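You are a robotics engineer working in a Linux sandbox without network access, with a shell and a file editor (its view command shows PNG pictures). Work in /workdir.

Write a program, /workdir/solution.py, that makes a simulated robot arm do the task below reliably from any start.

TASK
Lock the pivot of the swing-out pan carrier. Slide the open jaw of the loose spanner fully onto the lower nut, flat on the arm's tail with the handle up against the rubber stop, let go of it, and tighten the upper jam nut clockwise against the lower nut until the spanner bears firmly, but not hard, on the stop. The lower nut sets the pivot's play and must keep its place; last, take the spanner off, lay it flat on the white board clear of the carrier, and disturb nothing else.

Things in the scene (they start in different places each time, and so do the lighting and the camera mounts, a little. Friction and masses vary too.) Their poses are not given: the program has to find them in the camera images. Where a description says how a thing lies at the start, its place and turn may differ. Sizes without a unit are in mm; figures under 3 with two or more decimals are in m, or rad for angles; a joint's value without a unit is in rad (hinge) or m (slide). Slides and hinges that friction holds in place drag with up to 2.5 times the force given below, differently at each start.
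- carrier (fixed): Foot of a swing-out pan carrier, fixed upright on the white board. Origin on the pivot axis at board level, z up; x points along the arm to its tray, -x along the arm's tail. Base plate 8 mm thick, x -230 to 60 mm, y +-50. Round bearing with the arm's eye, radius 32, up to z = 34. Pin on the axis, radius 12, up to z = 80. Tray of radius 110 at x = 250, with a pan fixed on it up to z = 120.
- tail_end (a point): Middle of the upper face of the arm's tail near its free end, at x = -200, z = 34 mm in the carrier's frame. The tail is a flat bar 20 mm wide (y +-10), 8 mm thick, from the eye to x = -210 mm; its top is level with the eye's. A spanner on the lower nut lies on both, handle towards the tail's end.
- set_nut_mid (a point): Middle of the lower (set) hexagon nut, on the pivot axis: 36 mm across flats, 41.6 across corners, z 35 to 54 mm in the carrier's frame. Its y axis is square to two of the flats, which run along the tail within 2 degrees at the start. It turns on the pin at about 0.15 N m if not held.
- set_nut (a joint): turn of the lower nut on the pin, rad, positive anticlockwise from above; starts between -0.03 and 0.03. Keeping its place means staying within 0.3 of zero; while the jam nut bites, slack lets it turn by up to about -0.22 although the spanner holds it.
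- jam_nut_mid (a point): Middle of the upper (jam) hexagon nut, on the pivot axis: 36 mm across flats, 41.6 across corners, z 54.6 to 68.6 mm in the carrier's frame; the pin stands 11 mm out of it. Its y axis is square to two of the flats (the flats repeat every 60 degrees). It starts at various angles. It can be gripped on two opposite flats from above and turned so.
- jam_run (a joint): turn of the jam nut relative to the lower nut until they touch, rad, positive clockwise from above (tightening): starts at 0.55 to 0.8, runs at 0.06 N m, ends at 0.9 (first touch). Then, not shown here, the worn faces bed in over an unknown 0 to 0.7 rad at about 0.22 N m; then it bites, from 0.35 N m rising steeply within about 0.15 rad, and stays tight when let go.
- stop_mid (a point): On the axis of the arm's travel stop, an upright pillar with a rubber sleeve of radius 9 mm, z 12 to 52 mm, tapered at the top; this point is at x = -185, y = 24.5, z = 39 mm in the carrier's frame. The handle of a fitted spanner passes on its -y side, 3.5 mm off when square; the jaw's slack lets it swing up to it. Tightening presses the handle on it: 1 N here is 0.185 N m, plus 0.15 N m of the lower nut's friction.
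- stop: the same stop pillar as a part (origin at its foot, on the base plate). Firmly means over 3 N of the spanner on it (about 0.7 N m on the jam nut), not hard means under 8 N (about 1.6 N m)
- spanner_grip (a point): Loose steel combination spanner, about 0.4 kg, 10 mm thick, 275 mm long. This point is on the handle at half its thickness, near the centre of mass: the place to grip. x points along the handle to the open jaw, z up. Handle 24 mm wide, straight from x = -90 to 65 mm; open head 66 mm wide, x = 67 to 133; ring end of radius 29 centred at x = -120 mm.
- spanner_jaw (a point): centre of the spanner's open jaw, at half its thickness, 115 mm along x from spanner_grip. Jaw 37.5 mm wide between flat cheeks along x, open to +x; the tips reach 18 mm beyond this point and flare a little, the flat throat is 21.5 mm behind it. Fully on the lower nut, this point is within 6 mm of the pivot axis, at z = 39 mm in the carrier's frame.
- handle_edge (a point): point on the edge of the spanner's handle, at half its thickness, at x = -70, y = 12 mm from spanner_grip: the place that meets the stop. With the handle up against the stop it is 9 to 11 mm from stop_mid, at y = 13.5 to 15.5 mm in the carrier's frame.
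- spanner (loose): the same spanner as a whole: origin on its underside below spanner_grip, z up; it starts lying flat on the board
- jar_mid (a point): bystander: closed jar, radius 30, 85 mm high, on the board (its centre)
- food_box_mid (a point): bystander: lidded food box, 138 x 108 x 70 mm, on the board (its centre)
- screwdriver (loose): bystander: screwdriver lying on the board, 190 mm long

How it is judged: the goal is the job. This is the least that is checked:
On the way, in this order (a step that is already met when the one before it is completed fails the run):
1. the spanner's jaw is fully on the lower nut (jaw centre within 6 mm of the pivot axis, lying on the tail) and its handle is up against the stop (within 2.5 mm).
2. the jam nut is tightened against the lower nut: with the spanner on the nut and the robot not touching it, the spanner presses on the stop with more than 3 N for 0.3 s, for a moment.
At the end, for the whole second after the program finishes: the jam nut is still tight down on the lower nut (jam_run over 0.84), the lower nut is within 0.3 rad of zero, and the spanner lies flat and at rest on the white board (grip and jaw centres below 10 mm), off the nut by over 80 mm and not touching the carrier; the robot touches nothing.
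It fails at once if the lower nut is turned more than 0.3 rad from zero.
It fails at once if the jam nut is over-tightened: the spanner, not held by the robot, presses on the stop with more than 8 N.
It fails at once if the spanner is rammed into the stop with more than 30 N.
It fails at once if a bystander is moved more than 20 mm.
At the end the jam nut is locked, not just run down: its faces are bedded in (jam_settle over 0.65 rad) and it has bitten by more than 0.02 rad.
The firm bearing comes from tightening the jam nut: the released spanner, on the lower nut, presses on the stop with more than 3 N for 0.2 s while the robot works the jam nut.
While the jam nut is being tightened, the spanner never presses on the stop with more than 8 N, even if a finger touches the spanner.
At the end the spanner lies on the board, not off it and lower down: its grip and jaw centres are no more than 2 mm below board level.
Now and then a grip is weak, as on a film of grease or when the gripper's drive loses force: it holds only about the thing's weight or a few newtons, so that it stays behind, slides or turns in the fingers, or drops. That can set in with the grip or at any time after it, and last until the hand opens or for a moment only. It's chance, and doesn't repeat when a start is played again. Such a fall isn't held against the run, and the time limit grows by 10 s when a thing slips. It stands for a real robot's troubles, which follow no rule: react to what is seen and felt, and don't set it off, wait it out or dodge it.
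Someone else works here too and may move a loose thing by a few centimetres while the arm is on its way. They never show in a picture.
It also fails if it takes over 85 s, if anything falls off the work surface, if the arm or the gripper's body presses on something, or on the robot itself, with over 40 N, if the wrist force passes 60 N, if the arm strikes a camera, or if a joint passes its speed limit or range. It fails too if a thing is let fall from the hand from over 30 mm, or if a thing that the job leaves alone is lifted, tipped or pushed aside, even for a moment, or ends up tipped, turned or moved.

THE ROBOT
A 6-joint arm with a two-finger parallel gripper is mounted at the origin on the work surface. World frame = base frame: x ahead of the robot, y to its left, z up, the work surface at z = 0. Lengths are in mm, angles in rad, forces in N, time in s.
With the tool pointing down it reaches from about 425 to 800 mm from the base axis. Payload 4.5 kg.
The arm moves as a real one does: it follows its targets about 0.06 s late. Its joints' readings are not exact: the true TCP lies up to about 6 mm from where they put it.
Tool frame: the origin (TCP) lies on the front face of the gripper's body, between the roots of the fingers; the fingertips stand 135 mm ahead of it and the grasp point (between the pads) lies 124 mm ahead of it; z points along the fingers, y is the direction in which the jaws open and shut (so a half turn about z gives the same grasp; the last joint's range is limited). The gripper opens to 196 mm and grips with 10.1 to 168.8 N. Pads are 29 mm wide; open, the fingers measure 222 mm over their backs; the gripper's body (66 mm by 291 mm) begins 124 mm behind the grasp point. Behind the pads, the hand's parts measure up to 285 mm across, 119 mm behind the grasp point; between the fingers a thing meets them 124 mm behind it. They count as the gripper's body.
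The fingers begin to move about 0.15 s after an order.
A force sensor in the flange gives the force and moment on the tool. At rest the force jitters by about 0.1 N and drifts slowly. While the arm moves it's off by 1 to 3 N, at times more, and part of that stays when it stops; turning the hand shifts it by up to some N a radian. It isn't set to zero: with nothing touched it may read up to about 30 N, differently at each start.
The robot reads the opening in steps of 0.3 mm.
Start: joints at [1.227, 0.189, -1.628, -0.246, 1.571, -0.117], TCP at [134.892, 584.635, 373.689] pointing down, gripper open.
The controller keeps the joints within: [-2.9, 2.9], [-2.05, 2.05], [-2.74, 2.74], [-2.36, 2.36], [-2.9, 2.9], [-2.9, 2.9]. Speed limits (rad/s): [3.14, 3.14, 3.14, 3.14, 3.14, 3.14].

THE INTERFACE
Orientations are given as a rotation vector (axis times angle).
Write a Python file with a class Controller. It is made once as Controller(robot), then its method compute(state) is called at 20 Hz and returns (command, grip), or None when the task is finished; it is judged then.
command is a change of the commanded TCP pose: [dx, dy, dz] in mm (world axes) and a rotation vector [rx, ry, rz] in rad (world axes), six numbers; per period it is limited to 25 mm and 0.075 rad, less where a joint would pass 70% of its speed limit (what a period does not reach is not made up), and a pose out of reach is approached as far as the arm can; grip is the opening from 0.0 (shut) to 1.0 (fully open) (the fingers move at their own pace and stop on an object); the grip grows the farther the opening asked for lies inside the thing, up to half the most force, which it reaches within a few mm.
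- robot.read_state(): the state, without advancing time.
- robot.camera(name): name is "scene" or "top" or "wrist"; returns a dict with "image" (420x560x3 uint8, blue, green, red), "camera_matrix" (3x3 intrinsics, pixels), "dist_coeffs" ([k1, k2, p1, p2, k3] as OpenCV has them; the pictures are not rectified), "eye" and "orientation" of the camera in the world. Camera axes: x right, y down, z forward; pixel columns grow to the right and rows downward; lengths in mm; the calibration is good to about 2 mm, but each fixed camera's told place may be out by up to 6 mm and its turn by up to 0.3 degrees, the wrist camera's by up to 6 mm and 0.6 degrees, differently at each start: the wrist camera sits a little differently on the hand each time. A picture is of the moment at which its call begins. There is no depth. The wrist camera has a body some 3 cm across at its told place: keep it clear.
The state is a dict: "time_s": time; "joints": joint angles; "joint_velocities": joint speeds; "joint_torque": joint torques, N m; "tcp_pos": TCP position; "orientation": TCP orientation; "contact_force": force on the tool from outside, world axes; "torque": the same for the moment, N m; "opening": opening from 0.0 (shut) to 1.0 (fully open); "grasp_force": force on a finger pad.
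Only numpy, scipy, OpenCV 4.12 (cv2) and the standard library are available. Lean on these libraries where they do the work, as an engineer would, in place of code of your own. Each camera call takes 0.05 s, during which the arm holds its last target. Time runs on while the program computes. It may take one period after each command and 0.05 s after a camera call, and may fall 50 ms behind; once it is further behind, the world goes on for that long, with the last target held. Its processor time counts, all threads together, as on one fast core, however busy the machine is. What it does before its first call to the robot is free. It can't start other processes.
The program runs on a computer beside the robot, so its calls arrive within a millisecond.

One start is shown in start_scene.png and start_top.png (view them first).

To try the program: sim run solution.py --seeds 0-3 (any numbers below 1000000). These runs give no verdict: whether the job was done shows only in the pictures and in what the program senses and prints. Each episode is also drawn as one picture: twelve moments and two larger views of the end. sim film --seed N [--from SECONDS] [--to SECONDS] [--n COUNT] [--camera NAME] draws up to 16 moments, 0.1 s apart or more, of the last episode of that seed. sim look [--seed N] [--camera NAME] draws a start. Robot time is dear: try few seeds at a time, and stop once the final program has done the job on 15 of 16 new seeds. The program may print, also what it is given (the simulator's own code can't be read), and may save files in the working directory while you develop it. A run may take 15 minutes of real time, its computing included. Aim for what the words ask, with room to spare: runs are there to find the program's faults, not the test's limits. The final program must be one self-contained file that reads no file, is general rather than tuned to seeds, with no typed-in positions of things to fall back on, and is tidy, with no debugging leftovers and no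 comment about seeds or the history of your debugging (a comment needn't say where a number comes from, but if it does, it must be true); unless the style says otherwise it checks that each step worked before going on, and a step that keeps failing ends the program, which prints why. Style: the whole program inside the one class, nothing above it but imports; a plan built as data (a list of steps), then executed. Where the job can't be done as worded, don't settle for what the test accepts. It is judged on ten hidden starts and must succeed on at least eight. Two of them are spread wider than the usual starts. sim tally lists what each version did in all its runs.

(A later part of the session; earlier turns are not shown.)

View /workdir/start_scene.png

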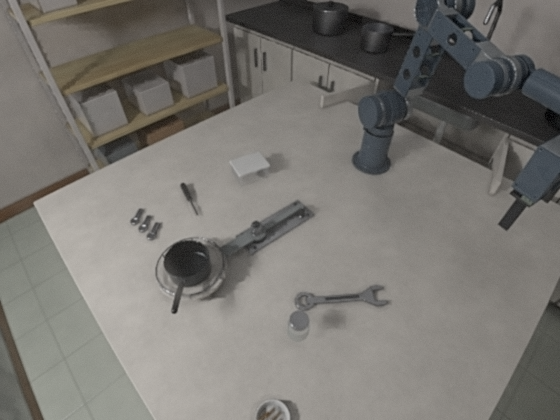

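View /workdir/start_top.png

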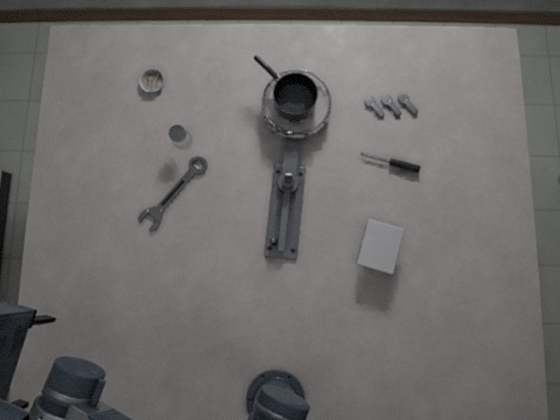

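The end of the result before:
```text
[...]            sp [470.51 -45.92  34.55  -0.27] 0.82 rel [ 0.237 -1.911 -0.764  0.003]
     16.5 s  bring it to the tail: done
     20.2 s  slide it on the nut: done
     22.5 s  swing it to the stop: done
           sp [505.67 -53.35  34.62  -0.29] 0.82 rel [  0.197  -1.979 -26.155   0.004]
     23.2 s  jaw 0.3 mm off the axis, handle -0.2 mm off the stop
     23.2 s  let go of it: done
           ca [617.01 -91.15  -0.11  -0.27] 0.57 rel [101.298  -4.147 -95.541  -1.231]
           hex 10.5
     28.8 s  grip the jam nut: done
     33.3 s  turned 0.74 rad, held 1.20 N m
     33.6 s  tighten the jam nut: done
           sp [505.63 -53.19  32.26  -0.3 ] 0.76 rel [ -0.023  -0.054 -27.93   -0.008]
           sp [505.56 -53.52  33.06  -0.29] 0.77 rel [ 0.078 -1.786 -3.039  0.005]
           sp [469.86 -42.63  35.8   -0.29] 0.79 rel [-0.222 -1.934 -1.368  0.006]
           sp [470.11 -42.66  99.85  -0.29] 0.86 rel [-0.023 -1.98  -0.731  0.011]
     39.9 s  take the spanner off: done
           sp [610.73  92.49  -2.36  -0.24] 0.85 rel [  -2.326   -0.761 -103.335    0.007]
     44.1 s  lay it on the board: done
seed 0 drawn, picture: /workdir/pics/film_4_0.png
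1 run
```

View /workdir/pics/film_4_0.png

```bash
cd /workdir; cat > pl.py <<'E'
import pickle,sys,glob,numpy as np,cv2
f=sys.argv[1] if sys.argv[1]!='-' else sorted(glob.glob('d/run*'))[-1]
L,P,M=pickle.load(open(f,'rb'))
t0,t1=float(sys.argv[2]),float(sys.argv[3]); st=int(sys.argv[4]) if len(sys.argv)>4 else 1
np.set_printoptions(suppress=True,linewidth=200)
for l in [l for l in L if t0<=l['time_s']<=t1][::st]:
    h=l['hand'];d=l['target']-h
    print(f"{l['time_s']:6.2f} h {h[0]:7.2f} {h[1]:7.2f} {h[2]:6.2f} {h[3]:7.4f} | e {d[0]:5.2f} {d[1]:5.2f} {d[2]:5.2f} {d[3]:7.4f} | F {l['load'][0]:5.1f} {l['load'][1]:5.1f} {l['load'][2]:5.1f} M {l['load'][3]:6.3f} | gap {l['gap']:4.0f} {l['opening']*196:5.1f} g {l['grasp_force']:5.1f}")
E
python3 pl.py - 8 23 2;  python3 pl.py - 26.5 39 2
```

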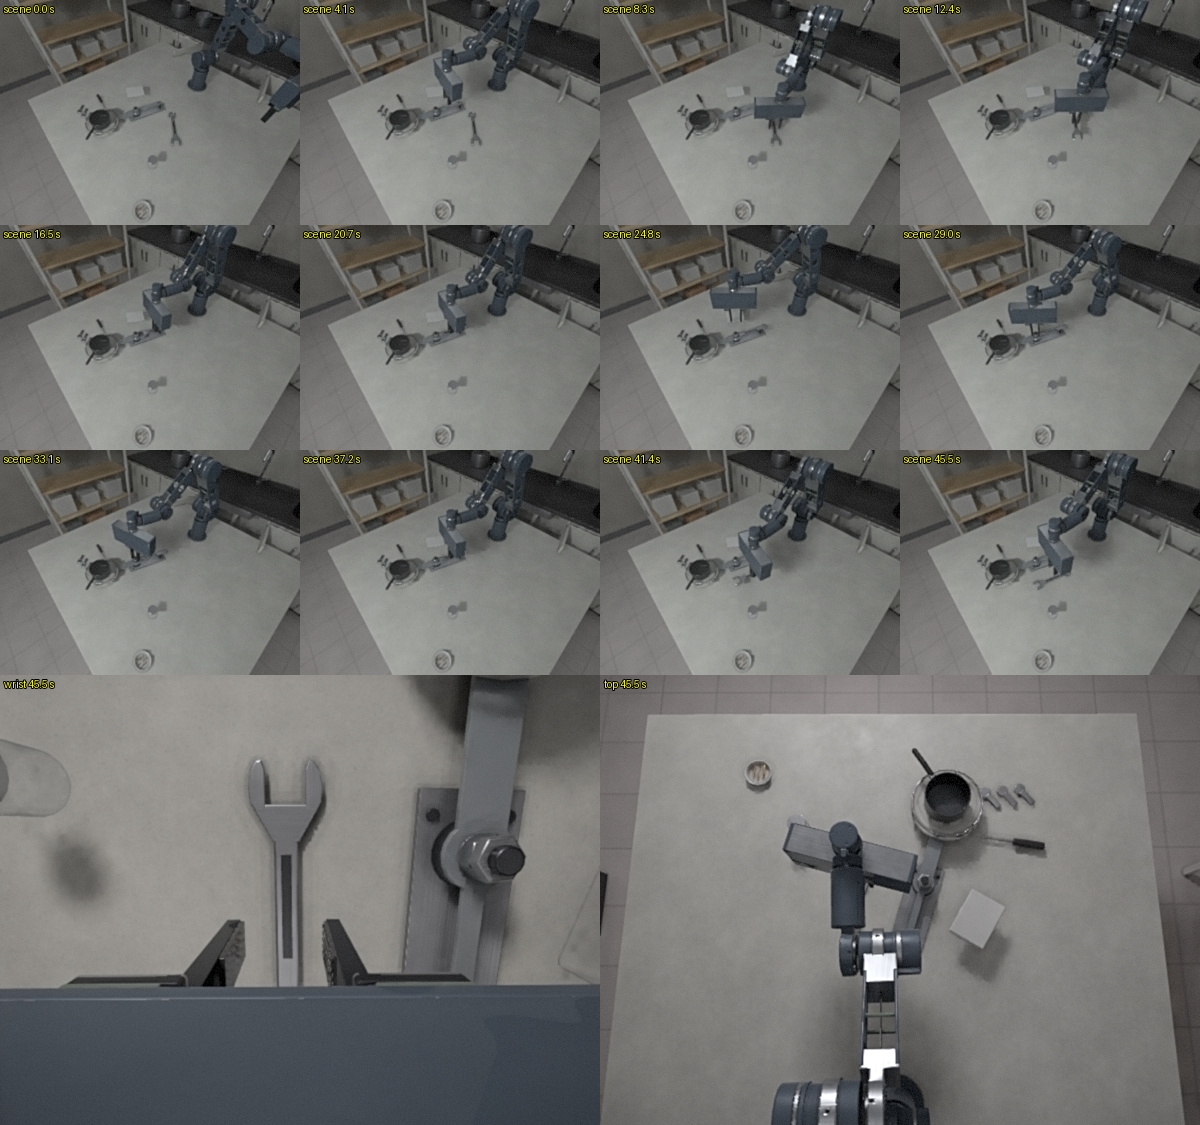

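```text
  8.04 h  495.37  184.41  15.42  0.8894 | e  0.06 -0.18 -6.42 -0.0017 | F  14.0  -0.4 -20.5 M -0.126 | gap   56  55.9 g   0.0
  8.14 h  495.21  184.37   9.58  0.8883 | e  0.22 -0.14 -0.58 -0.0006 | F  13.3  -0.3 -20.5 M -0.125 | gap   56  55.9 g   0.0
  8.24 h  495.38  184.42   9.41  0.8882 | e  0.05 -0.19 -0.41 -0.0005 | F  13.3  -0.4 -18.7 M -0.132 | gap   56  55.9 g   0.0
  8.34 h  495.39  184.42   9.42  0.8881 | e  0.04 -0.19 -0.77 -0.0004 | F  -0.1   0.2   0.3 M -0.001 | gap   56  55.9 g   0.0
  8.44 h  495.56  184.45   9.42  0.8881 | e -0.13 -0.22 -1.47 -0.0004 | F  -0.3   0.3   0.4 M  0.004 | gap   56  55.9 g   0.0
  8.54 h  495.62  184.47   8.79  0.8881 | e -0.19 -0.24 -1.54 -0.0004 | F   0.3  -0.1   0.1 M -0.015 | gap   56  55.9 g   0.0
  8.64 h  495.52  184.45   7.91  0.8880 | e -0.09 -0.22 -1.36 -0.0003 | F  -0.4  -0.1  -0.1 M  0.003 | gap   56  55.9 g   0.0
  8.74 h  495.45  184.43   7.09  0.8880 | e -0.03 -0.20 -1.24 -0.0003 | F   0.0  -0.1   0.0 M  0.006 | gap   56  55.9 g   0.0
  8.84 h  495.42  184.43   6.32  0.8880 | e  0.01 -0.20 -1.17 -0.0003 | F   0.1   0.0  -0.1 M  0.002 | gap   56  55.9 g   0.0
  8.94 h  495.42  184.38   5.58  0.8879 | e  0.01 -0.15 -1.13 -0.0002 | F  -0.2  -0.0  -0.1 M -0.001 | gap   56  55.9 g   0.0
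  9.04 h  495.43  184.32   4.86  0.8878 | e  0.00 -0.09 -1.11 -0.0001 | F  -0.5   0.0   0.1 M  0.011 | gap   56  55.9 g   0.0
  9.14 h  495.43  184.29   4.15  0.8878 | e -0.00 -0.06 -1.10 -0.0001 | F  -0.2   0.0   0.1 M  0.003 | gap   56  55.9 g   0.0
  9.24 h  495.44  184.27   3.44  0.8877 | e -0.01 -0.04 -1.09 -0.0000 | F  -0.3   0.1   0.1 M  0.006 | gap   56  55.9 g   0.0
  9.34 h  495.44  184.26   2.74  0.8877 | e -0.01 -0.03 -1.09 -0.0000 | F   0.2  -0.2   0.2 M -0.003 | gap   56  55.9 g   0.0
  9.44 h  495.44  184.25   2.04  0.8877 | e -0.01 -0.02 -1.09  0.0000 | F  -0.1   0.2   0.3 M  0.006 | gap   56  55.9 g   0.0
  9.54 h  495.44  184.25   1.34  0.8877 | e -0.01 -0.02 -1.09  0.0000 | F  -0.0  -0.4  -0.5 M  0.001 | gap   56  55.9 g   0.0
  9.64 h  495.44  184.25   0.64  0.8877 | e -0.01 -0.02 -1.09  0.0000 | F  -0.3  -0.7  -0.0 M -0.003 | gap   56  55.9 g   0.0
  9.74 h  495.44  184.25  -0.06  0.8877 | e -0.01 -0.02 -1.09  0.0000 | F  -0.5  -0.1  -0.1 M  0.002 | gap   56  55.9 g   0.0
  9.84 h  495.46  184.26  -0.68  0.8878 | e -0.03 -0.03  0.00 -0.0001 | F  -8.1   3.8  14.2 M  0.293 | gap   56  55.9 g   6.6
  9.94 h  495.41  184.24  -0.65  0.8877 | e  0.01 -0.01  0.36 -0.0000 | F  -2.9   0.4   6.9 M  0.109 | gap   56  55.9 g   3.3
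 10.04 h  495.20  184.20  -0.63  0.8877 | e  0.22  0.05  1.47  0.0000 | F  -0.2  -0.0  -0.2 M  0.005 | gap   56  55.9 g   0.0
 10.14 h  494.82  184.11  -0.01  0.8877 | e  0.59  0.13  0.86  0.0000 | F   0.5   0.0   0.1 M -0.011 | gap   36  55.9 g   0.0
 10.24 h  495.03  184.16   0.50  0.8877 | e  0.38  0.08  0.35  0.0000 | F   0.2  -0.3   0.1 M  0.008 | gap   36  55.9 g   0.0
 10.34 h  495.18  184.19   0.77  0.8877 | e  0.24  0.05  0.08  0.0000 | F   0.1  -0.5  -0.2 M -0.003 | gap   36  42.6 g   0.0
 10.44 h  495.28  184.22   0.97  0.8877 | e  0.13  0.03 -0.12  0.0000 | F   0.3  -0.1   0.0 M  0.006 | gap   36  36.8 g   0.0
 10.54 h  495.35  184.23   1.09  0.8877 | e  0.07  0.01 -0.25  0.0000 | F   0.1  -0.0   0.1 M -0.003 | gap   35  36.1 g   0.0
 10.64 h  495.39  184.24   1.16  0.8877 | e  0.03  0.00 -0.31  0.0000 | F  -0.2  -0.0   0.0 M  0.002 | gap   33  36.1 g   0.0
 10.74 h  495.41  184.24   1.20  0.8877 | e  0.01  0.00 -0.35  0.0000 | F  -0.1  -0.1   0.2 M  0.000 | gap   31  35.3 g   0.0
 10.84 h  495.41  184.25   1.21  0.8877 | e -0.00 -0.00 -0.37  0.0000 | F   0.1  -0.0   0.2 M -0.000 | gap   29  33.5 g   0.0
 10.94 h  495.42  184.25   1.22  0.8877 | e -0.01 -0.00 -0.38  0.0000 | F   0.0  -0.1   0.2 M  0.006 | gap   27  31.6 g   0.0
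 11.04 h  495.42  184.25   1.23  0.8877 | e -0.01 -0.01 -0.38  0.0000 | F   0.0   0.1   0.2 M -0.004 | gap   25  29.5 g   0.0
 11.14 h  495.41  184.26   1.22  0.8877 | e -0.00 -0.01 -0.37  0.0001 | F  -0.2   1.4   0.6 M -0.007 | gap   23  27.4 g   0.4
 11.24 h  495.41  184.26   1.21  0.8876 | e -0.00 -0.01 -0.37  0.0001 | F   0.1   1.0   0.2 M -0.008 | gap   21  25.6 g   0.4
 11.34 h  495.42  184.25   1.21  0.8876 | e -0.01  0.00 -0.37  0.0001 | F   0.1  -0.3  -0.7 M -0.015 | gap   19  23.8 g  23.7
 11.44 h  495.41  184.25   1.21  0.8876 | e -0.01  0.00 -0.37  0.0001 | F  -0.2  -0.4  -0.6 M -0.007 | gap   17  23.3 g  84.4
 11.54 h  495.41  184.25   1.21  0.8876 | e -0.01  0.00 -0.37  0.0001 | F  -0.1  -0.3  -0.6 M -0.004 | gap   15  23.3 g  84.4
 11.64 h  495.41  184.25   1.21  0.8876 | e -0.01  0.00 -0.37  0.0001 | F  -0.3  -0.3  -0.4 M -0.000 | gap    0  23.3 g  84.4
 11.74 h  495.41  184.25   1.21  0.8876 | e -0.01  0.00 -0.37  0.0001 | F  -0.1  -0.3  -0.6 M -0.004 | gap    0  23.3 g  84.4
 11.89 h  495.30  184.23   1.23  0.8876 | e  0.11  0.02  3.36  0.0001 | F   0.2  -0.7  -4.6 M  0.001 | gap    0  23.3 g  84.4
 11.99 h  494.59  184.07   4.06  0.8876 | e  0.81  0.18 11.21  0.0001 | F  -0.3   0.2  -7.2 M  0.001 | gap    0  23.3 g  84.4
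 12.09 h  494.75  184.10  14.58  0.8876 | e  0.66  0.15 16.67  0.0001 | F   0.5  -0.2  -6.1 M  0.009 | gap    0  23.3 g  84.4
 12.19 h  494.92  184.14  30.50  0.8876 | e  0.48  0.11 19.60  0.0001 | F  -0.3  -0.4  -5.6 M  0.003 | gap    0  23.3 g  84.4
 12.29 h  495.08  184.18  49.40  0.8876 | e  0.32  0.07 19.54  0.0001 | F   0.4   0.2  -5.1 M -0.002 | gap    0  23.3 g  84.4
 12.39 h  495.23  184.21  68.46  0.8876 | e  0.17  0.04 16.47  0.0001 | F  -0.2   0.9  -4.8 M  0.011 | gap    0  23.3 g  84.4
 12.49 h  495.34  184.24  84.74  0.8876 | e  0.06  0.01 10.86  0.0001 | F   0.8   0.6  -2.9 M  0.002 | gap    0  23.3 g  84.4
 12.59 h  495.42  184.25  95.76  0.8876 | e -0.01 -0.00  3.58  0.0001 | F   0.4   0.6  -2.6 M -0.001 | gap    0  23.3 g  84.4
 12.69 h  495.45  184.26  99.86  0.8876 | e -0.04 -0.01 -0.52  0.0001 | F  -0.2   0.1  -3.2 M  0.004 | gap    0  23.3 g  84.4
 12.84 h  495.30  184.15  99.75  0.8871 | e  0.51 -3.16 -0.41 -0.0151 | F   0.4   1.0  -4.5 M  0.009 | gap    0  23.3 g  84.4
 12.94 h  495.87  181.04  99.64  0.8712 | e  0.99 -9.65 -0.30 -0.0452 | F   1.1   1.2  -4.2 M  0.024 | gap    0  23.3 g  84.4
 13.04 h  496.79  171.58  99.42  0.8257 | e  1.38 -15.56 -0.08 -0.0737 | F   1.2   1.1  -3.9 M  0.021 | gap    0  23.3 g  84.4
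 13.14 h  498.12  156.36  99.46  0.7527 | e  1.06 -20.58 -0.11 -0.0985 | F   0.6   0.9  -4.2 M  0.014 | gap    0  23.3 g  84.4
 13.24 h  499.16  136.25  99.48  0.6556 | e  0.16 -24.38 -0.13 -0.1180 | F   0.6   2.8  -5.2 M  0.007 | gap    0  23.3 g  84.4
 13.34 h  499.35  112.46  99.50  0.5398 | e -1.18 -26.71 -0.16 -0.1311 | F   1.1   2.3  -4.1 M  0.020 | gap    0  23.3 g  84.4
 13.44 h  498.25   86.39  99.52  0.4114 | e -2.72 -27.46 -0.18 -0.1372 | F  -0.1   4.8  -3.5 M  0.018 | gap    0  23.3 g  84.4
 13.54 h  495.67   59.61  99.54  0.2774 | e -4.13 -26.62 -0.19 -0.1358 | F   0.1   4.9  -4.9 M  0.005 | gap    0  23.3 g  84.4
 13.64 h  491.72   33.65  99.55  0.1451 | e -5.11 -24.35 -0.20 -0.1270 | F  -1.8   4.3  -4.9 M  0.016 | gap    0  23.3 g  84.4
 13.74 h  486.81    9.92  99.55  0.0215 | e -5.44 -20.85 -0.21 -0.1114 | F  -2.2   4.5  -3.7 M  0.012 | gap    0  23.3 g  84.4
 13.84 h  481.57  -10.40  99.55 -0.0867 | e -5.00 -16.43 -0.21 -0.0897 | F  -2.6   4.0  -3.7 M  0.022 | gap    0  23.3 g  84.4
 13.94 h  476.75  -26.41  99.55 -0.1736 | e -3.84 -11.34 -0.21 -0.0632 | F  -3.9   4.6  -4.4 M  0.025 | gap    0  23.3 g  84.4
 14.04 h  473.05  -37.47  99.55 -0.2347 | e -2.11 -5.83 -0.20 -0.0332 | F  -3.1   5.2  -4.1 M  0.023 | gap    0  23.3 g  84.4
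 14.14 h  471.04  -43.11  99.60 -0.2662 | e -0.36 -0.88 -0.25 -0.0056 | F  -3.0   5.4  -4.7 M  0.024 | gap    0  23.3 g  84.4
 14.24 h  470.68  -44.08  99.66 -0.2719 | e -0.00  0.09 -0.89  0.0000 | F  -2.9   6.3  -4.0 M  0.041 | gap    0  23.3 g  84.4
 14.39 h  470.79  -44.10  99.60 -0.2720 | e -0.11  0.11 -5.26  0.0002 | F  -2.9   6.0  -2.8 M  0.047 | gap    0  23.3 g  84.4
 14.49 h  471.01  -44.16  95.79 -0.2720 | e -0.33  0.16 -9.67  0.0002 | F  -2.7   6.4  -2.4 M  0.039 | gap    0  23.3 g  84.4
 14.59 h  470.87  -44.12  87.39 -0.2720 | e -0.18  0.13 -11.99  0.0002 | F  -2.7   6.2  -3.9 M  0.049 | gap    0  23.3 g  84.4
 14.69 h  470.81  -44.11  76.63 -0.2720 | e -0.12  0.12 -12.84  0.0002 | F  -2.9   6.1  -3.9 M  0.043 | gap    0  23.3 g  84.4
 14.79 h  470.74  -44.09  64.97 -0.2720 | e -0.05  0.10 -11.90  0.0002 | F  -2.6   5.9  -3.9 M  0.038 | gap    0  23.3 g  84.4
 14.89 h  470.65  -44.07  54.13 -0.2720 | e  0.04  0.08 -9.27  0.0002 | F  -2.8   5.6  -4.9 M  0.039 | gap    0  23.3 g  84.4
 14.99 h  470.56  -44.05  45.75 -0.2720 | e  0.13  0.05 -5.33  0.0002 | F  -3.3   6.1  -4.9 M  0.052 | gap    0  23.3 g  84.4
 15.09 h  470.53  -44.04  41.11 -0.2720 | e  0.16  0.05 -1.26  0.0002 | F  -3.4   6.2  -4.8 M  0.044 | gap    0  23.3 g  84.4
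 15.19 h  470.64  -44.07  40.33 -0.2720 | e  0.04  0.08 -0.48  0.0002 | F  -3.0   6.0  -3.7 M  0.046 | gap    0  23.3 g  84.4
 15.29 h  470.68  -44.08  40.37 -0.2720 | e  0.01  0.08 -0.52  0.0002 | F  -3.3   5.9  -3.7 M  0.041 | gap    0  23.3 g  84.4
 15.39 h  470.70  -44.08  40.36 -0.2720 | e -0.02  0.09 -1.11  0.0002 | F   0.0  -0.3   0.2 M  0.007 | gap    0  23.3 g  84.4
 15.49 h  470.86  -44.12  39.97 -0.2720 | e -0.18  0.13 -1.32  0.0002 | F  -0.2  -0.3   0.0 M  0.005 | gap    0  23.3 g  84.4
 15.59 h  470.79  -44.10  39.23 -0.2720 | e -0.10  0.11 -1.18  0.0002 | F   0.3  -0.5  -0.2 M  0.011 | gap    0  23.3 g  84.4
 15.69 h  470.74  -44.09  38.53 -0.2720 | e -0.05  0.10 -1.09  0.0002 | F   0.7   0.1  -0.5 M  0.008 | gap    0  23.3 g  84.4
 15.79 h  470.71  -44.09  37.88 -0.2720 | e -0.03  0.09 -1.04  0.0002 | F   0.8   0.6  -0.6 M  0.002 | gap    0  23.3 g  84.4
 15.89 h  470.70  -44.08  37.26 -0.2720 | e -0.01  0.09 -1.01  0.0002 | F   0.3   0.3  -0.4 M  0.003 | gap    0  23.3 g  84.4
 15.99 h  470.69  -44.08  36.65 -0.2720 | e -0.01  0.09 -1.00  0.0002 | F  -0.0   0.5  -0.3 M  0.010 | gap    0  23.3 g  84.4
 16.09 h  470.69  -44.03  36.04 -0.2719 | e -0.01  0.04 -0.99  0.0001 | F   0.2   0.6  -0.2 M  0.007 | gap    0  23.3 g  84.4
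 16.19 h  470.69  -44.00  35.44 -0.2719 | e -0.01  0.01 -0.99  0.0000 | F   0.6   0.5  -0.5 M  0.007 | gap    0  23.3 g  84.4
 16.29 h  470.92  -44.04  35.32 -0.2718 | e -0.24  0.05 -0.01  0.0000 | F  -0.1   0.3   2.1 M  0.004 | gap    0  23.3 g  84.4
 16.44 h  470.63  -43.97  35.31 -0.2718 | e  0.14 -0.03  0.90  0.0000 | F   0.6  -0.0   3.2 M  0.003 | gap    0  23.3 g  84.4
 16.54 h  470.14  -43.85  35.48 -0.2718 | e  0.66 -0.16  1.04  0.0000 | F   0.0   0.3  -0.8 M  0.001 | gap    0  23.3 g  84.4
 16.64 h  470.34  -43.90  36.16 -0.2718 | e  0.46 -0.11  0.35  0.0000 | F   0.1   0.6  -0.4 M  0.002 | gap    0  23.3 g  84.4
 16.74 h  470.53  -43.94  36.47 -0.2718 | e  0.94 -0.25  0.04  0.0000 | F   0.1  -0.1  -0.1 M  0.005 | gap    0  23.3 g  84.4
 16.84 h  471.28  -44.13  37.02 -0.2718 | e  1.54 -0.45 -0.51  0.0000 | F   0.2   0.1   0.1 M  0.007 | gap    0  23.3 g  84.4
 16.94 h  472.93  -44.54  37.61 -0.2718 | e  1.24 -0.41 -1.10  0.0000 | F   0.5  -0.8  -0.1 M -0.009 | gap    0  23.3 g  84.4
 17.04 h  474.25  -44.86  37.44 -0.2718 | e  1.26 -0.46 -0.93  0.0000 | F   0.1  -0.7   0.7 M  0.009 | gap    0  23.3 g  84.4
 17.14 h  475.56  -45.19  37.22 -0.2718 | e  1.30 -0.51 -0.71  0.0000 | F   0.1   0.1   0.5 M  0.000 | gap    0  23.3 g  84.4
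 17.24 h  476.90  -45.52  37.08 -0.2718 | e  1.32 -0.56 -0.56  0.0000 | F   0.1  -0.5   0.1 M  0.004 | gap    0  23.3 g  84.4
 17.34 h  478.24  -45.85  36.99 -0.2718 | e  1.32 -0.61 -0.48  0.0000 | F   0.2  -0.7  -0.3 M  0.006 | gap    0  23.3 g  84.4
 17.44 h  479.59  -46.18  36.94 -0.2718 | e  1.32 -0.66 -0.43  0.0000 | F   0.1  -1.2  -0.4 M -0.002 | gap    0  23.3 g  84.4
 17.54 h  480.94  -46.53  36.91 -0.2717 | e  1.32 -0.69 -0.40 -0.0002 | F  -0.0  -0.8  -0.6 M -0.007 | gap    0  23.3 g  84.4
 17.64 h  482.28  -46.98  36.90 -0.2717 | e  1.33 -0.62 -0.39 -0.0002 | F  -0.0  -0.6  -1.0 M -0.000 | gap    0  23.3 g  84.4
 17.74 h  483.62  -47.44  36.90 -0.2717 | e  1.34 -0.53 -0.38 -0.0001 | F  -0.9  -0.4  -0.2 M  0.010 | gap    0  23.3 g  84.4
 17.84 h  484.96  -47.88  36.89 -0.2718 | e  1.34 -0.48 -0.38 -0.0000 | F  -0.4   0.3  -0.1 M  0.007 | gap    0  23.3 g  84.4
 17.94 h  486.30  -48.29  36.89 -0.2718 | e  1.35 -0.44 -0.38  0.0000 | F   0.1  -0.0   0.1 M  0.005 | gap    0  23.3 g  84.4
 18.04 h  487.65  -48.68  36.89 -0.2719 | e  1.35 -0.42 -0.38  0.0000 | F   0.5  -0.0   0.4 M -0.005 | gap    0  23.3 g  84.4
 18.14 h  489.00  -49.07  36.89 -0.2719 | e  1.35 -0.41 -0.38  0.0000 | F   0.1  -0.2   0.3 M  0.010 | gap    0  23.3 g  84.4
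 18.24 h  490.35  -49.45  36.89 -0.2719 | e  1.35 -0.40 -0.38  0.0000 | F  -0.4  -0.9  -0.4 M  0.011 | gap    0  23.3 g  84.4
 18.34 h  491.70  -49.83  36.89 -0.2719 | e  1.35 -0.40 -0.38  0.0000 | F   0.3  -1.0  -0.2 M -0.000 | gap    0  23.3 g  84.4
 18.44 h  493.04  -50.20  36.89 -0.2719 | e  1.35 -0.40 -0.38  0.0000 | F   0.1  -0.6   0.3 M -0.007 | gap    0  23.3 g  84.4
 18.54 h  494.39  -50.58  36.89 -0.2718 | e  1.35 -0.40 -0.38  0.0000 | F   0.2  -0.3   0.7 M  0.005 | gap    0  23.3 g  84.4
 18.64 h  495.74  -50.95  36.89 -0.2718 | e  1.35 -0.41 -0.38  0.0000 | F  -0.4  -0.3   0.1 M -0.005 | gap    0  23.3 g  84.4
 18.74 h  497.09  -51.33  36.89 -0.2718 | e  1.35 -0.40 -0.38  0.0000 | F  -0.4  -0.5   0.0 M  0.011 | gap    0  23.3 g  84.4
 18.84 h  498.44  -51.71  36.89 -0.2718 | e  1.35 -0.40 -0.38  0.0000 | F  -0.4  -0.2  -0.4 M  0.004 | gap    0  23.3 g  84.4
 18.94 h  499.79  -52.08  36.89 -0.2718 | e  1.35 -0.40 -0.38  0.0000 | F   0.7  -0.5  -0.1 M -0.008 | gap    0  23.3 g  84.4
 19.04 h  501.13  -52.46  36.89 -0.2719 | e  1.35 -0.40 -0.38  0.0000 | F   0.4  -0.9  -0.1 M -0.013 | gap    0  23.3 g  84.4
 19.14 h  502.40  -52.83  36.90 -0.2719 | e  0.47 -0.14 -0.39  0.0001 | F   0.5  -0.6  -0.1 M -0.022 | gap    0  23.3 g  84.4
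 19.24 h  502.89  -52.97  36.89 -0.2719 | e  0.36 -0.11 -0.38  0.0001 | F  -0.2  -0.1   0.0 M -0.026 | gap    0  23.3 g  84.4
 19.34 h  503.24  -53.06  36.87 -0.2719 | e  0.40 -0.12 -0.36  0.0001 | F  -0.2  -0.4  -0.5 M -0.033 | gap    0  23.3 g  84.4
 19.44 h  503.63  -53.17  36.88 -0.2719 | e  0.40 -0.12 -0.37  0.0001 | F  -0.2  -0.5  -0.4 M -0.036 | gap    0  23.3 g  84.4
 19.54 h  504.02  -53.28  36.89 -0.2719 | e  0.39 -0.12 -0.37  0.0001 | F   0.2  -0.5   0.0 M -0.053 | gap    0  23.3 g  84.4
 19.64 h  504.41  -53.39  36.89 -0.2719 | e  0.39 -0.12 -0.38  0.0001 | F  -0.0   0.0   0.2 M -0.057 | gap    0  23.3 g  84.4
 19.74 h  504.79  -53.49  36.89 -0.2719 | e  0.39 -0.12 -0.38  0.0001 | F  -0.1  -0.5   0.3 M -0.064 | gap    0  23.3 g  84.4
 19.84 h  505.18  -53.60  36.89 -0.2719 | e  0.39 -0.12 -0.38  0.0001 | F   0.1  -0.5   0.0 M -0.066 | gap    0  23.3 g  84.4
 19.94 h  505.52  -53.70  36.85 -0.2719 | e  0.43 -0.13 -0.34  0.0001 | F  -1.2  -0.5   0.5 M -0.076 | gap    0  23.3 g  84.4
 20.04 h  505.70  -53.74  36.63 -0.2719 | e -0.48  0.13 -0.11  0.0000 | F  -3.1  -0.5   1.1 M -0.078 | gap    0  23.3 g  84.4
< truncated lines 120-154 >
...  619.78  -87.82  58.36  0.9577 | e  0.04 -0.03 -1.05  0.0000 | F   0.4  -0.2   0.4 M -0.003 | gap   60  60.1 g   0.0
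 27.14 h  619.80  -87.82  57.64  0.9577 | e  0.02 -0.03 -0.33  0.0000 | F   0.4  -0.4  -0.3 M -0.002 | gap   48  60.1 g   0.0
 27.24 h  619.84  -87.83  57.67  0.9577 | e -0.01 -0.02 -0.36  0.0000 | F   0.8  -0.1   0.3 M -0.009 | gap   48  60.1 g   0.0
 27.34 h  619.84  -87.83  57.67  0.9577 | e -0.01 -0.02 -0.36  0.0000 | F   0.7  -0.3   0.3 M -0.003 | gap   48  50.4 g   0.0
 27.44 h  619.83  -87.83  57.67  0.9577 | e -0.01 -0.02 -0.35  0.0000 | F   0.7  -0.1   0.2 M -0.001 | gap   48  48.3 g   0.0
 27.54 h  619.83  -87.83  57.67  0.9577 | e -0.01 -0.02 -0.35  0.0000 | F  -0.0  -0.2  -0.0 M -0.009 | gap   47  48.1 g   0.0
 27.64 h  619.83  -87.83  57.67  0.9577 | e -0.01 -0.02 -0.35  0.0000 | F  -0.1  -0.1  -0.1 M -0.008 | gap   45  48.1 g   0.0
 27.74 h  619.83  -87.83  57.67  0.9577 | e -0.01 -0.02 -0.35  0.0000 | F  -0.2  -0.1  -0.1 M -0.008 | gap   43  47.3 g   0.0
 27.84 h  619.83  -87.83  57.67  0.9577 | e -0.01 -0.02 -0.36  0.0000 | F  -0.2  -0.1  -0.0 M -0.003 | gap   41  45.5 g   0.0
 27.94 h  619.83  -87.83  57.67  0.9577 | e -0.01 -0.02 -0.36  0.0000 | F  -0.2  -0.2  -0.0 M -0.009 | gap   39  43.6 g   0.0
 28.04 h  619.83  -87.83  57.67  0.9577 | e -0.01 -0.02 -0.36  0.0000 | F  -0.1  -0.1   0.1 M -0.010 | gap   37  41.6 g   0.0
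 28.14 h  619.83  -87.83  57.67  0.9577 | e -0.01 -0.02 -0.35  0.0000 | F  -0.0   0.0  -0.0 M -0.005 | gap   35  39.5 g   0.0
 28.24 h  619.84  -87.83  57.67  0.9577 | e -0.01 -0.02 -0.36  0.0000 | F  -0.2  -0.1   0.1 M -0.013 | gap   33  37.6 g   0.0
 28.34 h  619.83  -87.83  57.67  0.9577 | e -0.01 -0.02 -0.35 -0.0000 | F  -0.2   0.8   0.6 M  0.101 | gap   31  35.8 g  28.7
 28.44 h  619.84  -87.83  57.67  0.9577 | e -0.01 -0.02 -0.36 -0.0000 | F  -0.2  -0.1   0.3 M  0.089 | gap   29  35.5 g  84.4
 28.54 h  619.84  -87.83  57.67  0.9577 | e -0.01 -0.02 -0.36 -0.0000 | F  -0.1  -0.4   0.1 M  0.079 | gap   27  35.5 g  84.4
 28.64 h  619.84  -87.83  57.67  0.9577 | e -0.01 -0.02 -0.36 -0.0000 | F  -0.2   0.0   0.3 M  0.070 | gap    0  35.5 g  84.4
 28.74 h  619.84  -87.83  57.67  0.9577 | e -0.01 -0.02 -0.36 -0.0000 | F  -0.3  -0.1   0.2 M  0.085 | gap    0  35.5 g  84.4
 28.84 h  619.84  -87.83  57.67  0.9552 | e -0.01 -0.02 -0.36 -0.0275 | F  -0.2   0.1   0.0 M  0.106 | gap    0  35.5 g  84.4
 28.94 h  619.83  -87.83  57.67  0.9280 | e -0.01 -0.02 -0.35 -0.0303 | F  -0.2   0.2   1.3 M  0.102 | gap    0  35.5 g  84.4
 29.04 h  619.83  -87.83  57.66  0.8981 | e -0.01 -0.02 -0.35 -0.0304 | F  -0.5   1.1   0.4 M  0.101 | gap    0  35.5 g  84.4
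 29.14 h  619.83  -87.83  57.66  0.8681 | e -0.01 -0.02 -0.35 -0.0304 | F  -0.8   1.1   1.1 M  0.103 | gap    0  35.5 g  84.4
 29.24 h  619.83  -87.82  57.66  0.8381 | e -0.01 -0.03 -0.35 -0.0303 | F  -1.0   1.9   0.7 M  0.094 | gap    0  35.5 g  84.4
 29.34 h  619.83  -87.82  57.65  0.8080 | e -0.02 -0.01 -0.34 -0.0303 | F  -0.5   3.1   1.6 M  0.104 | gap    0  35.5 g  84.4
 29.44 h  619.82  -87.82  57.64  0.7780 | e -0.02  0.00 -0.33 -0.0303 | F  -0.7   3.0   1.5 M  0.110 | gap    0  35.5 g  84.4
 29.54 h  619.81  -87.81  57.64  0.7482 | e -0.05  0.03 -0.32 -0.0305 | F  -0.6   4.3   1.7 M  0.220 | gap    0  35.5 g  84.4
 29.64 h  619.79  -87.81  57.62  0.7181 | e -0.06  0.06 -0.31 -0.0304 | F  -0.4   3.4   1.5 M  0.223 | gap    0  35.5 g  84.4
 29.74 h  619.78  -87.81  57.61  0.6880 | e -0.07  0.08 -0.29 -0.0303 | F   0.2   3.8   2.8 M  0.227 | gap    0  35.5 g  84.4
 29.84 h  619.77  -87.80  57.60  0.6579 | e -0.10  0.12 -0.24 -0.0302 | F  -0.5   3.9   3.5 M  0.219 | gap    0  35.5 g  84.4
 29.94 h  619.76  -87.80  57.59  0.6278 | e -0.12  0.16 -0.20 -0.0301 | F  -0.3   4.3   3.8 M  0.228 | gap    0  35.5 g  84.4
 30.04 h  619.74  -87.79  57.58  0.5977 | e -0.13  0.20 -0.13 -0.0300 | F  -0.6   3.7   4.6 M  0.218 | gap    0  35.5 g  84.4
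 30.14 h  619.72  -87.78  57.59  0.5677 | e -0.14  0.24 -0.07 -0.0299 | F  -0.0   4.4   4.9 M  0.215 | gap    0  35.5 g  84.4
 30.24 h  619.67  -87.77  57.62  0.5376 | e -0.11  0.26 -0.08 -0.0299 | F   0.8   3.7   2.3 M  0.226 | gap    0  35.5 g  84.4
 30.34 h  619.63  -87.76  57.64  0.5077 | e -0.08  0.28 -0.10 -0.0300 | F   1.7   3.2   1.2 M  0.296 | gap    0  35.5 g  84.4
 30.44 h  619.59  -87.75  57.66  0.4776 | e -0.06  0.29 -0.12 -0.0299 | F   2.0   2.7   0.9 M  0.292 | gap    0  35.5 g  84.4
 30.54 h  619.56  -87.74  57.67  0.4475 | e -0.04  0.31 -0.13 -0.0298 | F   2.0   3.2   0.5 M  0.294 | gap    0  35.5 g  84.4
 30.64 h  619.54  -87.69  57.69  0.4178 | e -0.02  0.29 -0.14 -0.0298 | F   1.5   2.9  -0.5 M  0.411 | gap    0  35.5 g  84.4
 30.74 h  619.52  -87.65  57.70  0.3885 | e -0.01  0.27 -0.16 -0.0267 | F   1.5   3.1  -0.8 M  0.534 | gap    0  35.5 g  84.4
 30.84 h  619.49  -87.61  57.72  0.3624 | e  0.02  0.23 -0.18 -0.0232 | F   2.5   1.8  -1.6 M  0.625 | gap    0  35.5 g  84.4
 30.94 h  619.48  -87.56  57.74  0.3400 | e  0.04  0.19 -0.20 -0.0195 | F   1.6   1.3  -2.0 M  0.738 | gap    0  35.5 g  84.4
 31.04 h  619.47  -87.53  57.75  0.3211 | e  0.05  0.16 -0.24 -0.0168 | F   2.3   1.0  -3.6 M  0.807 | gap    0  35.5 g  84.4
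 31.14 h  619.47  -87.51  57.76  0.3049 | e  0.06  0.13 -0.27 -0.0144 | F   2.3   1.2  -3.0 M  0.867 | gap    0  35.5 g  84.4
 31.24 h  619.47  -87.49  57.75  0.2910 | e  0.07  0.12 -0.31 -0.0123 | F   2.6   1.2  -3.9 M  0.925 | gap    0  35.5 g  84.4
 31.34 h  619.47  -87.48  57.75  0.2792 | e  0.07  0.11 -0.35 -0.0104 | F   1.8   0.9  -3.3 M  0.982 | gap    0  35.5 g  84.4
 31.44 h  619.47  -87.47  57.75  0.2692 | e  0.07  0.10 -0.38 -0.0087 | F   2.0   0.8  -3.3 M  1.026 | gap    0  35.5 g  84.4
 31.54 h  619.47  -87.46  57.75  0.2608 | e  0.07  0.09 -0.41 -0.0072 | F   1.6   1.1  -3.0 M  1.068 | gap    0  35.5 g  84.4
 31.64 h  619.47  -87.45  57.75  0.2538 | e  0.07  0.08 -0.44 -0.0063 | F   1.1   1.2  -3.2 M  1.084 | gap    0  35.5 g  84.4
 31.74 h  619.47  -87.45  57.75  0.2477 | e  0.07  0.08 -0.46 -0.0055 | F   1.5   1.1  -2.9 M  1.104 | gap    0  35.5 g  84.4
 31.84 h  619.47  -87.44  57.75  0.2425 | e  0.07  0.07 -0.49 -0.0044 | F   1.3   1.1  -3.0 M  1.140 | gap    0  35.5 g  84.4
 31.94 h  619.47  -87.44  57.75  0.2383 | e  0.07  0.07 -0.52 -0.0041 | F   1.4   1.2  -3.2 M  1.125 | gap    0  35.5 g  84.4
 32.04 h  619.46  -87.43  57.75  0.2344 | e  0.08  0.07 -0.54 -0.0035 | F   1.4   1.5  -3.1 M  1.156 | gap    0  35.5 g  84.4
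 32.14 h  619.46  -87.43  57.75  0.2312 | e  0.08  0.07 -0.57 -0.0027 | F   0.9   1.4  -2.9 M  1.175 | gap    0  35.5 g  84.4
 32.24 h  619.46  -87.43  57.75  0.2286 | e  0.08  0.07 -0.60 -0.0022 | F   0.7   1.7  -3.3 M  1.192 | gap    0  35.5 g  84.4
 32.34 h  619.47  -87.43  57.76  0.2265 | e  0.07  0.07 -0.64 -0.0028 | F   0.7   1.7  -3.4 M  1.147 | gap    0  35.5 g  84.4
 32.44 h  619.47  -87.43  57.76  0.2239 | e  0.07  0.06 -0.67 -0.0018 | F   0.3   1.8  -3.5 M  1.213 | gap    0  35.5 g  84.4
 32.54 h  619.47  -87.43  57.76  0.2222 | e  0.07  0.06 -0.71 -0.0012 | F  -0.0   1.8  -3.7 M  1.218 | gap    0  35.5 g  84.4
 32.64 h  619.49  -87.43  57.73  0.2210 | e  0.05  0.06 -0.70 -0.0010 | F  -1.0   1.6  -1.9 M  1.232 | gap    0  35.5 g  84.4
 32.74 h  619.52  -87.43  57.70  0.2201 | e  0.02  0.06 -0.67 -0.0008 | F  -1.5   2.3  -0.7 M  1.226 | gap    0  35.5 g  84.4
 32.84 h  619.53  -87.43  57.68  0.2205 | e  0.01  0.06 -0.65  0.0219 | F  -2.2   2.2   0.5 M  1.078 | gap    0  35.5 g  84.4
 32.94 h  619.54  -87.43  57.66  0.2391 | e -0.00  0.07 -0.63  0.0160 | F  -2.8   2.0   1.3 M  0.537 | gap    0  35.5 g  84.4
 33.04 h  619.55  -87.43  57.65  0.2520 | e -0.02  0.07 -0.62  0.0031 | F  -2.6   2.1   2.2 M  0.475 | gap   60  35.5 g  84.4
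 33.14 h  619.56  -87.43  57.63  0.2538 | e -0.02  0.07 -0.60  0.0013 | F  -2.7   2.1   3.1 M  0.446 | gap   60  35.5 g  84.4
 33.24 h  619.67  -86.90  57.45  0.2540 | e -0.13 -0.47 -0.42  0.0011 | F  -0.6   4.3   0.4 M  0.017 | gap   60  49.1 g   0.0
 33.34 h  619.60  -86.86  57.37  0.2540 | e -0.06 -0.50  7.72  0.0011 | F  -0.2   3.5  -0.0 M  0.001 | gap   60  58.8 g   0.0
 33.44 h  618.64  -86.62  62.95  0.2543 | e  0.90 -0.75 20.23  0.0008 | F  -1.1   4.1  -3.7 M  0.008 | gap   60  59.8 g   0.0
 33.54 h  619.16  -86.75  80.72  0.2543 | e  0.38 -0.62 16.98  0.0008 | F  -1.3   3.4   0.9 M  0.012 | gap   60  60.1 g   0.0
 33.64 h  619.93  -86.95  96.61  0.2543 | e -2.03  0.13  3.20 -0.0071 | F  -0.1   4.1   3.6 M  0.009 | gap   56  60.1 g   0.0
 33.74 h  617.92  -86.50 100.39  0.2448 | e -12.61  3.85 -0.58 -0.0580 | F   2.0   2.2   0.6 M  0.036 | gap   56  60.1 g   0.0
 33.84 h  605.36  -82.52  99.36  0.1857 | e -22.38  7.01  0.46 -0.1059 | F   2.4   2.6   0.4 M  0.024 | gap   56  57.5 g   0.0
 33.94 h  583.53  -75.52  99.22  0.0814 | e -27.58  8.21  0.59 -0.1306 | F   1.0   4.3   0.8 M  0.021 | gap   56  56.2 g   0.0
 34.04 h  556.83  -67.35  99.29 -0.0453 | e -26.43  7.34  0.52 -0.1256 | F  -0.7   5.3   1.8 M  0.009 | gap   56  55.9 g   0.0
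 34.14 h  531.36  -59.98  99.33 -0.1652 | e -19.12  4.90  0.49 -0.0918 | F  -3.1   6.1   0.4 M  0.019 | gap   56  55.9 g   0.0
 34.24 h  513.01  -54.93  99.33 -0.2511 | e -7.34  1.58  0.48 -0.0371 | F  -5.0   6.3   0.1 M  0.002 | gap   56  55.9 g   0.0
 34.34 h  505.82  -53.01  99.40 -0.2846 | e -0.15 -0.34  0.41 -0.0035 | F  -4.2   6.6  -0.4 M  0.016 | gap   56  55.9 g   0.0
 34.44 h  505.74  -53.07  99.79 -0.2874 | e -0.07 -0.28 -7.50 -0.0008 | F  -2.9   6.2   1.3 M  0.031 | gap   56  55.9 g   0.0
 34.54 h  506.55  -53.32  94.03 -0.2877 | e -0.88 -0.03 -18.67 -0.0005 | F  -3.8   7.3   4.1 M  0.040 | gap   56  55.9 g   0.0
 34.64 h  506.30  -53.26  77.59 -0.2877 | e -0.63 -0.09 -15.80 -0.0005 | F  -3.4   6.8   0.6 M  0.038 | gap   56  55.9 g   0.0
 34.74 h  505.57  -53.08  63.20 -0.2877 | e  0.10 -0.27 -3.38 -0.0005 | F  -3.1   6.7  -2.3 M  0.034 | gap   56  55.9 g   0.0
 34.84 h  505.54  -53.09  60.01 -0.2877 | e  0.13 -0.26 -0.20 -0.0005 | F  -2.8   6.4  -0.0 M  0.028 | gap   56  55.9 g   0.0
 34.99 h  505.87  -53.22  60.17 -0.2882 | e -0.02  0.60 -7.36 -0.0051 | F  -3.2   6.4   1.1 M  0.034 | gap   56  55.9 g   0.0
 35.09 h  506.64  -52.92  54.76 -0.2936 | e -0.61  1.02 -8.95 -0.0050 | F  -1.7   6.1   1.3 M  0.032 | gap   56  55.9 g   0.0
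 35.19 h  506.03  -52.10  46.81 -0.2984 | e -0.00  0.20 -3.49 -0.0002 | F  -3.6   6.5  -1.3 M  0.043 | gap   56  55.9 g   0.0
 35.29 h  506.26  -52.03  43.97 -0.2987 | e -0.24  0.13 -5.66  0.0001 | F  -3.8   6.2   1.6 M  0.046 | gap   56  55.9 g   0.0
 35.39 h  506.25  -52.00  39.29 -0.2987 | e -0.23  0.10 -3.48  0.0001 | F  -2.8   6.4  -0.1 M  0.032 | gap   56  55.9 g   0.0
 35.49 h  505.94  -51.91  36.21 -0.2986 | e  0.09  0.01 -0.40  0.0001 | F  -3.1   6.1  -0.7 M  0.036 | gap   36  55.9 g   0.0
 35.59 h  506.00  -51.89  36.10 -0.2986 | e  0.02 -0.01 -0.29  0.0001 | F  -3.2   6.0   0.4 M  0.039 | gap   36  55.9 g   0.0
 35.69 h  506.01  -51.87  36.10 -0.2985 | e  0.02 -0.03 -0.29  0.0000 | F  -3.0   6.1   0.4 M  0.043 | gap   36  42.6 g   0.0
 35.79 h  506.01  -51.86  36.10 -0.2985 | e  0.02 -0.04 -0.29 -0.0000 | F  -3.3   6.4   0.5 M  0.047 | gap   36  36.8 g   0.0
 35.89 h  506.01  -51.86  36.10 -0.2985 | e  0.02 -0.04 -0.29 -0.0000 | F   0.1   0.1   0.1 M -0.011 | gap   35  36.1 g   0.0
 35.99 h  506.01  -51.86  36.10 -0.2985 | e  0.02 -0.04 -0.29 -0.0000 | F  -0.1  -0.0   0.1 M -0.010 | gap   33  36.1 g   0.0
 36.09 h  506.00  -51.87  36.10 -0.2985 | e  0.02 -0.03 -0.29 -0.0000 | F  -0.0   0.1   0.1 M -0.002 | gap   31  35.3 g   0.0
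 36.19 h  506.00  -51.88  36.10 -0.2985 | e  0.02 -0.02 -0.29 -0.0000 | F  -0.0   0.1   0.3 M  0.003 | gap   29  33.5 g   0.0
 36.29 h  506.00  -51.88  36.10 -0.2985 | e  0.02 -0.02 -0.29 -0.0000 | F   0.1  -0.0   0.0 M -0.004 | gap   27  31.6 g   0.0
 36.39 h  506.00  -51.88  36.10 -0.2985 | e  0.02 -0.02 -0.29 -0.0000 | F   0.2  -0.0   0.1 M -0.003 | gap   25  29.5 g   0.0
 36.49 h  506.00  -51.88  36.10 -0.2985 | e  0.02 -0.02 -0.29 -0.0000 | F  -0.2  -0.1   0.0 M -0.001 | gap   23  27.4 g   0.0
 36.59 h  506.00  -51.88  36.10 -0.2985 | e  0.02 -0.02 -0.29 -0.0000 | F   0.1   0.1   0.3 M -0.002 | gap   21  25.6 g   0.0
 36.69 h  506.02  -51.80  36.10 -0.2984 | e  0.01 -0.09 -0.29 -0.0001 | F   0.8   1.6  -0.7 M  0.115 | gap   19  23.8 g  21.4
 36.79 h  506.01  -51.79  36.10 -0.2984 | e  0.02 -0.10 -0.28 -0.0002 | F  -1.0   0.2   1.0 M  0.094 | gap   17  23.0 g  84.4
 36.89 h  506.01  -51.79  36.10 -0.2984 | e  0.02 -0.10 -0.28 -0.0002 | F  -1.0   0.0   0.9 M  0.094 | gap   15  23.0 g  84.4
 36.99 h  506.01  -51.79  36.10 -0.2984 | e  0.02 -0.10 -0.28 -0.0002 | F  -1.0   0.2   0.9 M  0.092 | gap    0  23.0 g  84.4
 37.09 h  506.01  -51.79  36.10 -0.2984 | e  0.02 -0.10 -0.28 -0.0002 | F  -1.1   0.2   0.9 M  0.099 | gap    0  23.0 g  84.4
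 37.24 h  506.01  -51.79  36.10 -0.2984 | e  0.02 -0.10  0.47 -0.0002 | F  -1.2   0.1   0.7 M  0.103 | gap    0  23.0 g  84.4
 37.34 h  505.85  -51.75  36.33 -0.2984 | e -0.77  0.15  0.48 -0.0002 | F   4.9   1.1  -6.0 M  0.086 | gap    0  23.0 g  84.4
 37.44 h  505.39  -51.63  37.04 -0.2984 | e -2.23  0.63 -0.23 -0.0002 | F   8.2   1.6  -6.5 M  0.110 | gap    0  23.0 g  84.4
 37.54 h  503.59  -51.06  37.17 -0.2983 | e -2.34  0.64 -0.36 -0.0003 | F   3.6   1.5  -4.8 M  0.151 | gap    0  23.0 g  84.4
 37.64 h  501.24  -50.30  36.81 -0.2981 | e -1.90  0.49  0.00 -0.0005 | F   1.1   1.6  -4.4 M  0.211 | gap    0  23.0 g  84.4
 37.74 h  499.15  -49.64  36.74 -0.2981 | e -1.72  0.42  0.07 -0.0005 | F   0.5   1.7  -3.8 M  0.240 | gap    0  23.0 g  84.4
 37.84 h  497.30  -49.07  36.90 -0.2982 | e -1.77  0.48 -0.09 -0.0004 | F   0.9   2.2  -4.1 M  0.262 | gap    0  23.0 g  84.4
 37.94 h  495.47  -48.49  37.03 -0.2983 | e -1.83  0.53 -0.22 -0.0002 | F   0.8   2.3  -4.1 M  0.261 | gap    0  23.0 g  84.4
 38.04 h  493.61  -47.91  37.12 -0.2984 | e -1.87  0.58 -0.31 -0.0001 | F   0.6   2.1  -4.2 M  0.266 | gap    0  23.0 g  84.4
 38.14 h  491.74  -47.31  37.17 -0.2985 | e -1.92  0.58 -0.36 -0.0000 | F   1.0   1.3  -4.6 M  0.255 | gap    0  23.0 g  84.4
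 38.24 h  489.85  -46.72  37.20 -0.2985 | e -1.93  0.58 -0.38 -0.0000 | F   1.8   0.8  -3.8 M  0.267 | gap    0  23.0 g  84.4
 38.34 h  487.82  -46.30  37.11 -0.2994 | e -1.81  0.75 -0.30  0.0009 | F   0.9   0.4  -4.1 M -0.015 | gap    0  23.0 g  84.4
 38.44 h  485.88  -45.70  37.07 -0.2992 | e -1.78  0.74 -0.26  0.0007 | F   0.9   0.2  -4.1 M -0.004 | gap    0  23.0 g  84.4
 38.54 h  484.01  -45.10  37.13 -0.2989 | e -1.83  0.72 -0.32  0.0004 | F   0.6   0.6  -4.4 M -0.004 | gap    0  23.0 g  84.4
 38.64 h  482.13  -44.49  37.16 -0.2988 | e -1.86  0.70 -0.35  0.0003 | F  -0.0   0.8  -4.9 M -0.004 | gap    0  23.0 g  84.4
 38.74 h  480.24  -43.89  37.18 -0.2987 | e -1.88  0.69 -0.37  0.0002 | F   0.3   0.7  -4.5 M -0.010 | gap    0  23.0 g  84.4
 38.84 h  478.34  -43.29  37.19 -0.2986 | e -1.89  0.68 -0.38  0.0001 | F   0.3   0.1  -4.5 M -0.001 | gap    0  23.0 g  84.4
 38.94 h  476.43  -42.69  37.20 -0.2986 | e -1.90  0.67 -0.38  0.0001 | F   0.9   1.2  -4.9 M -0.004 | gap    0  23.0 g  84.4
```

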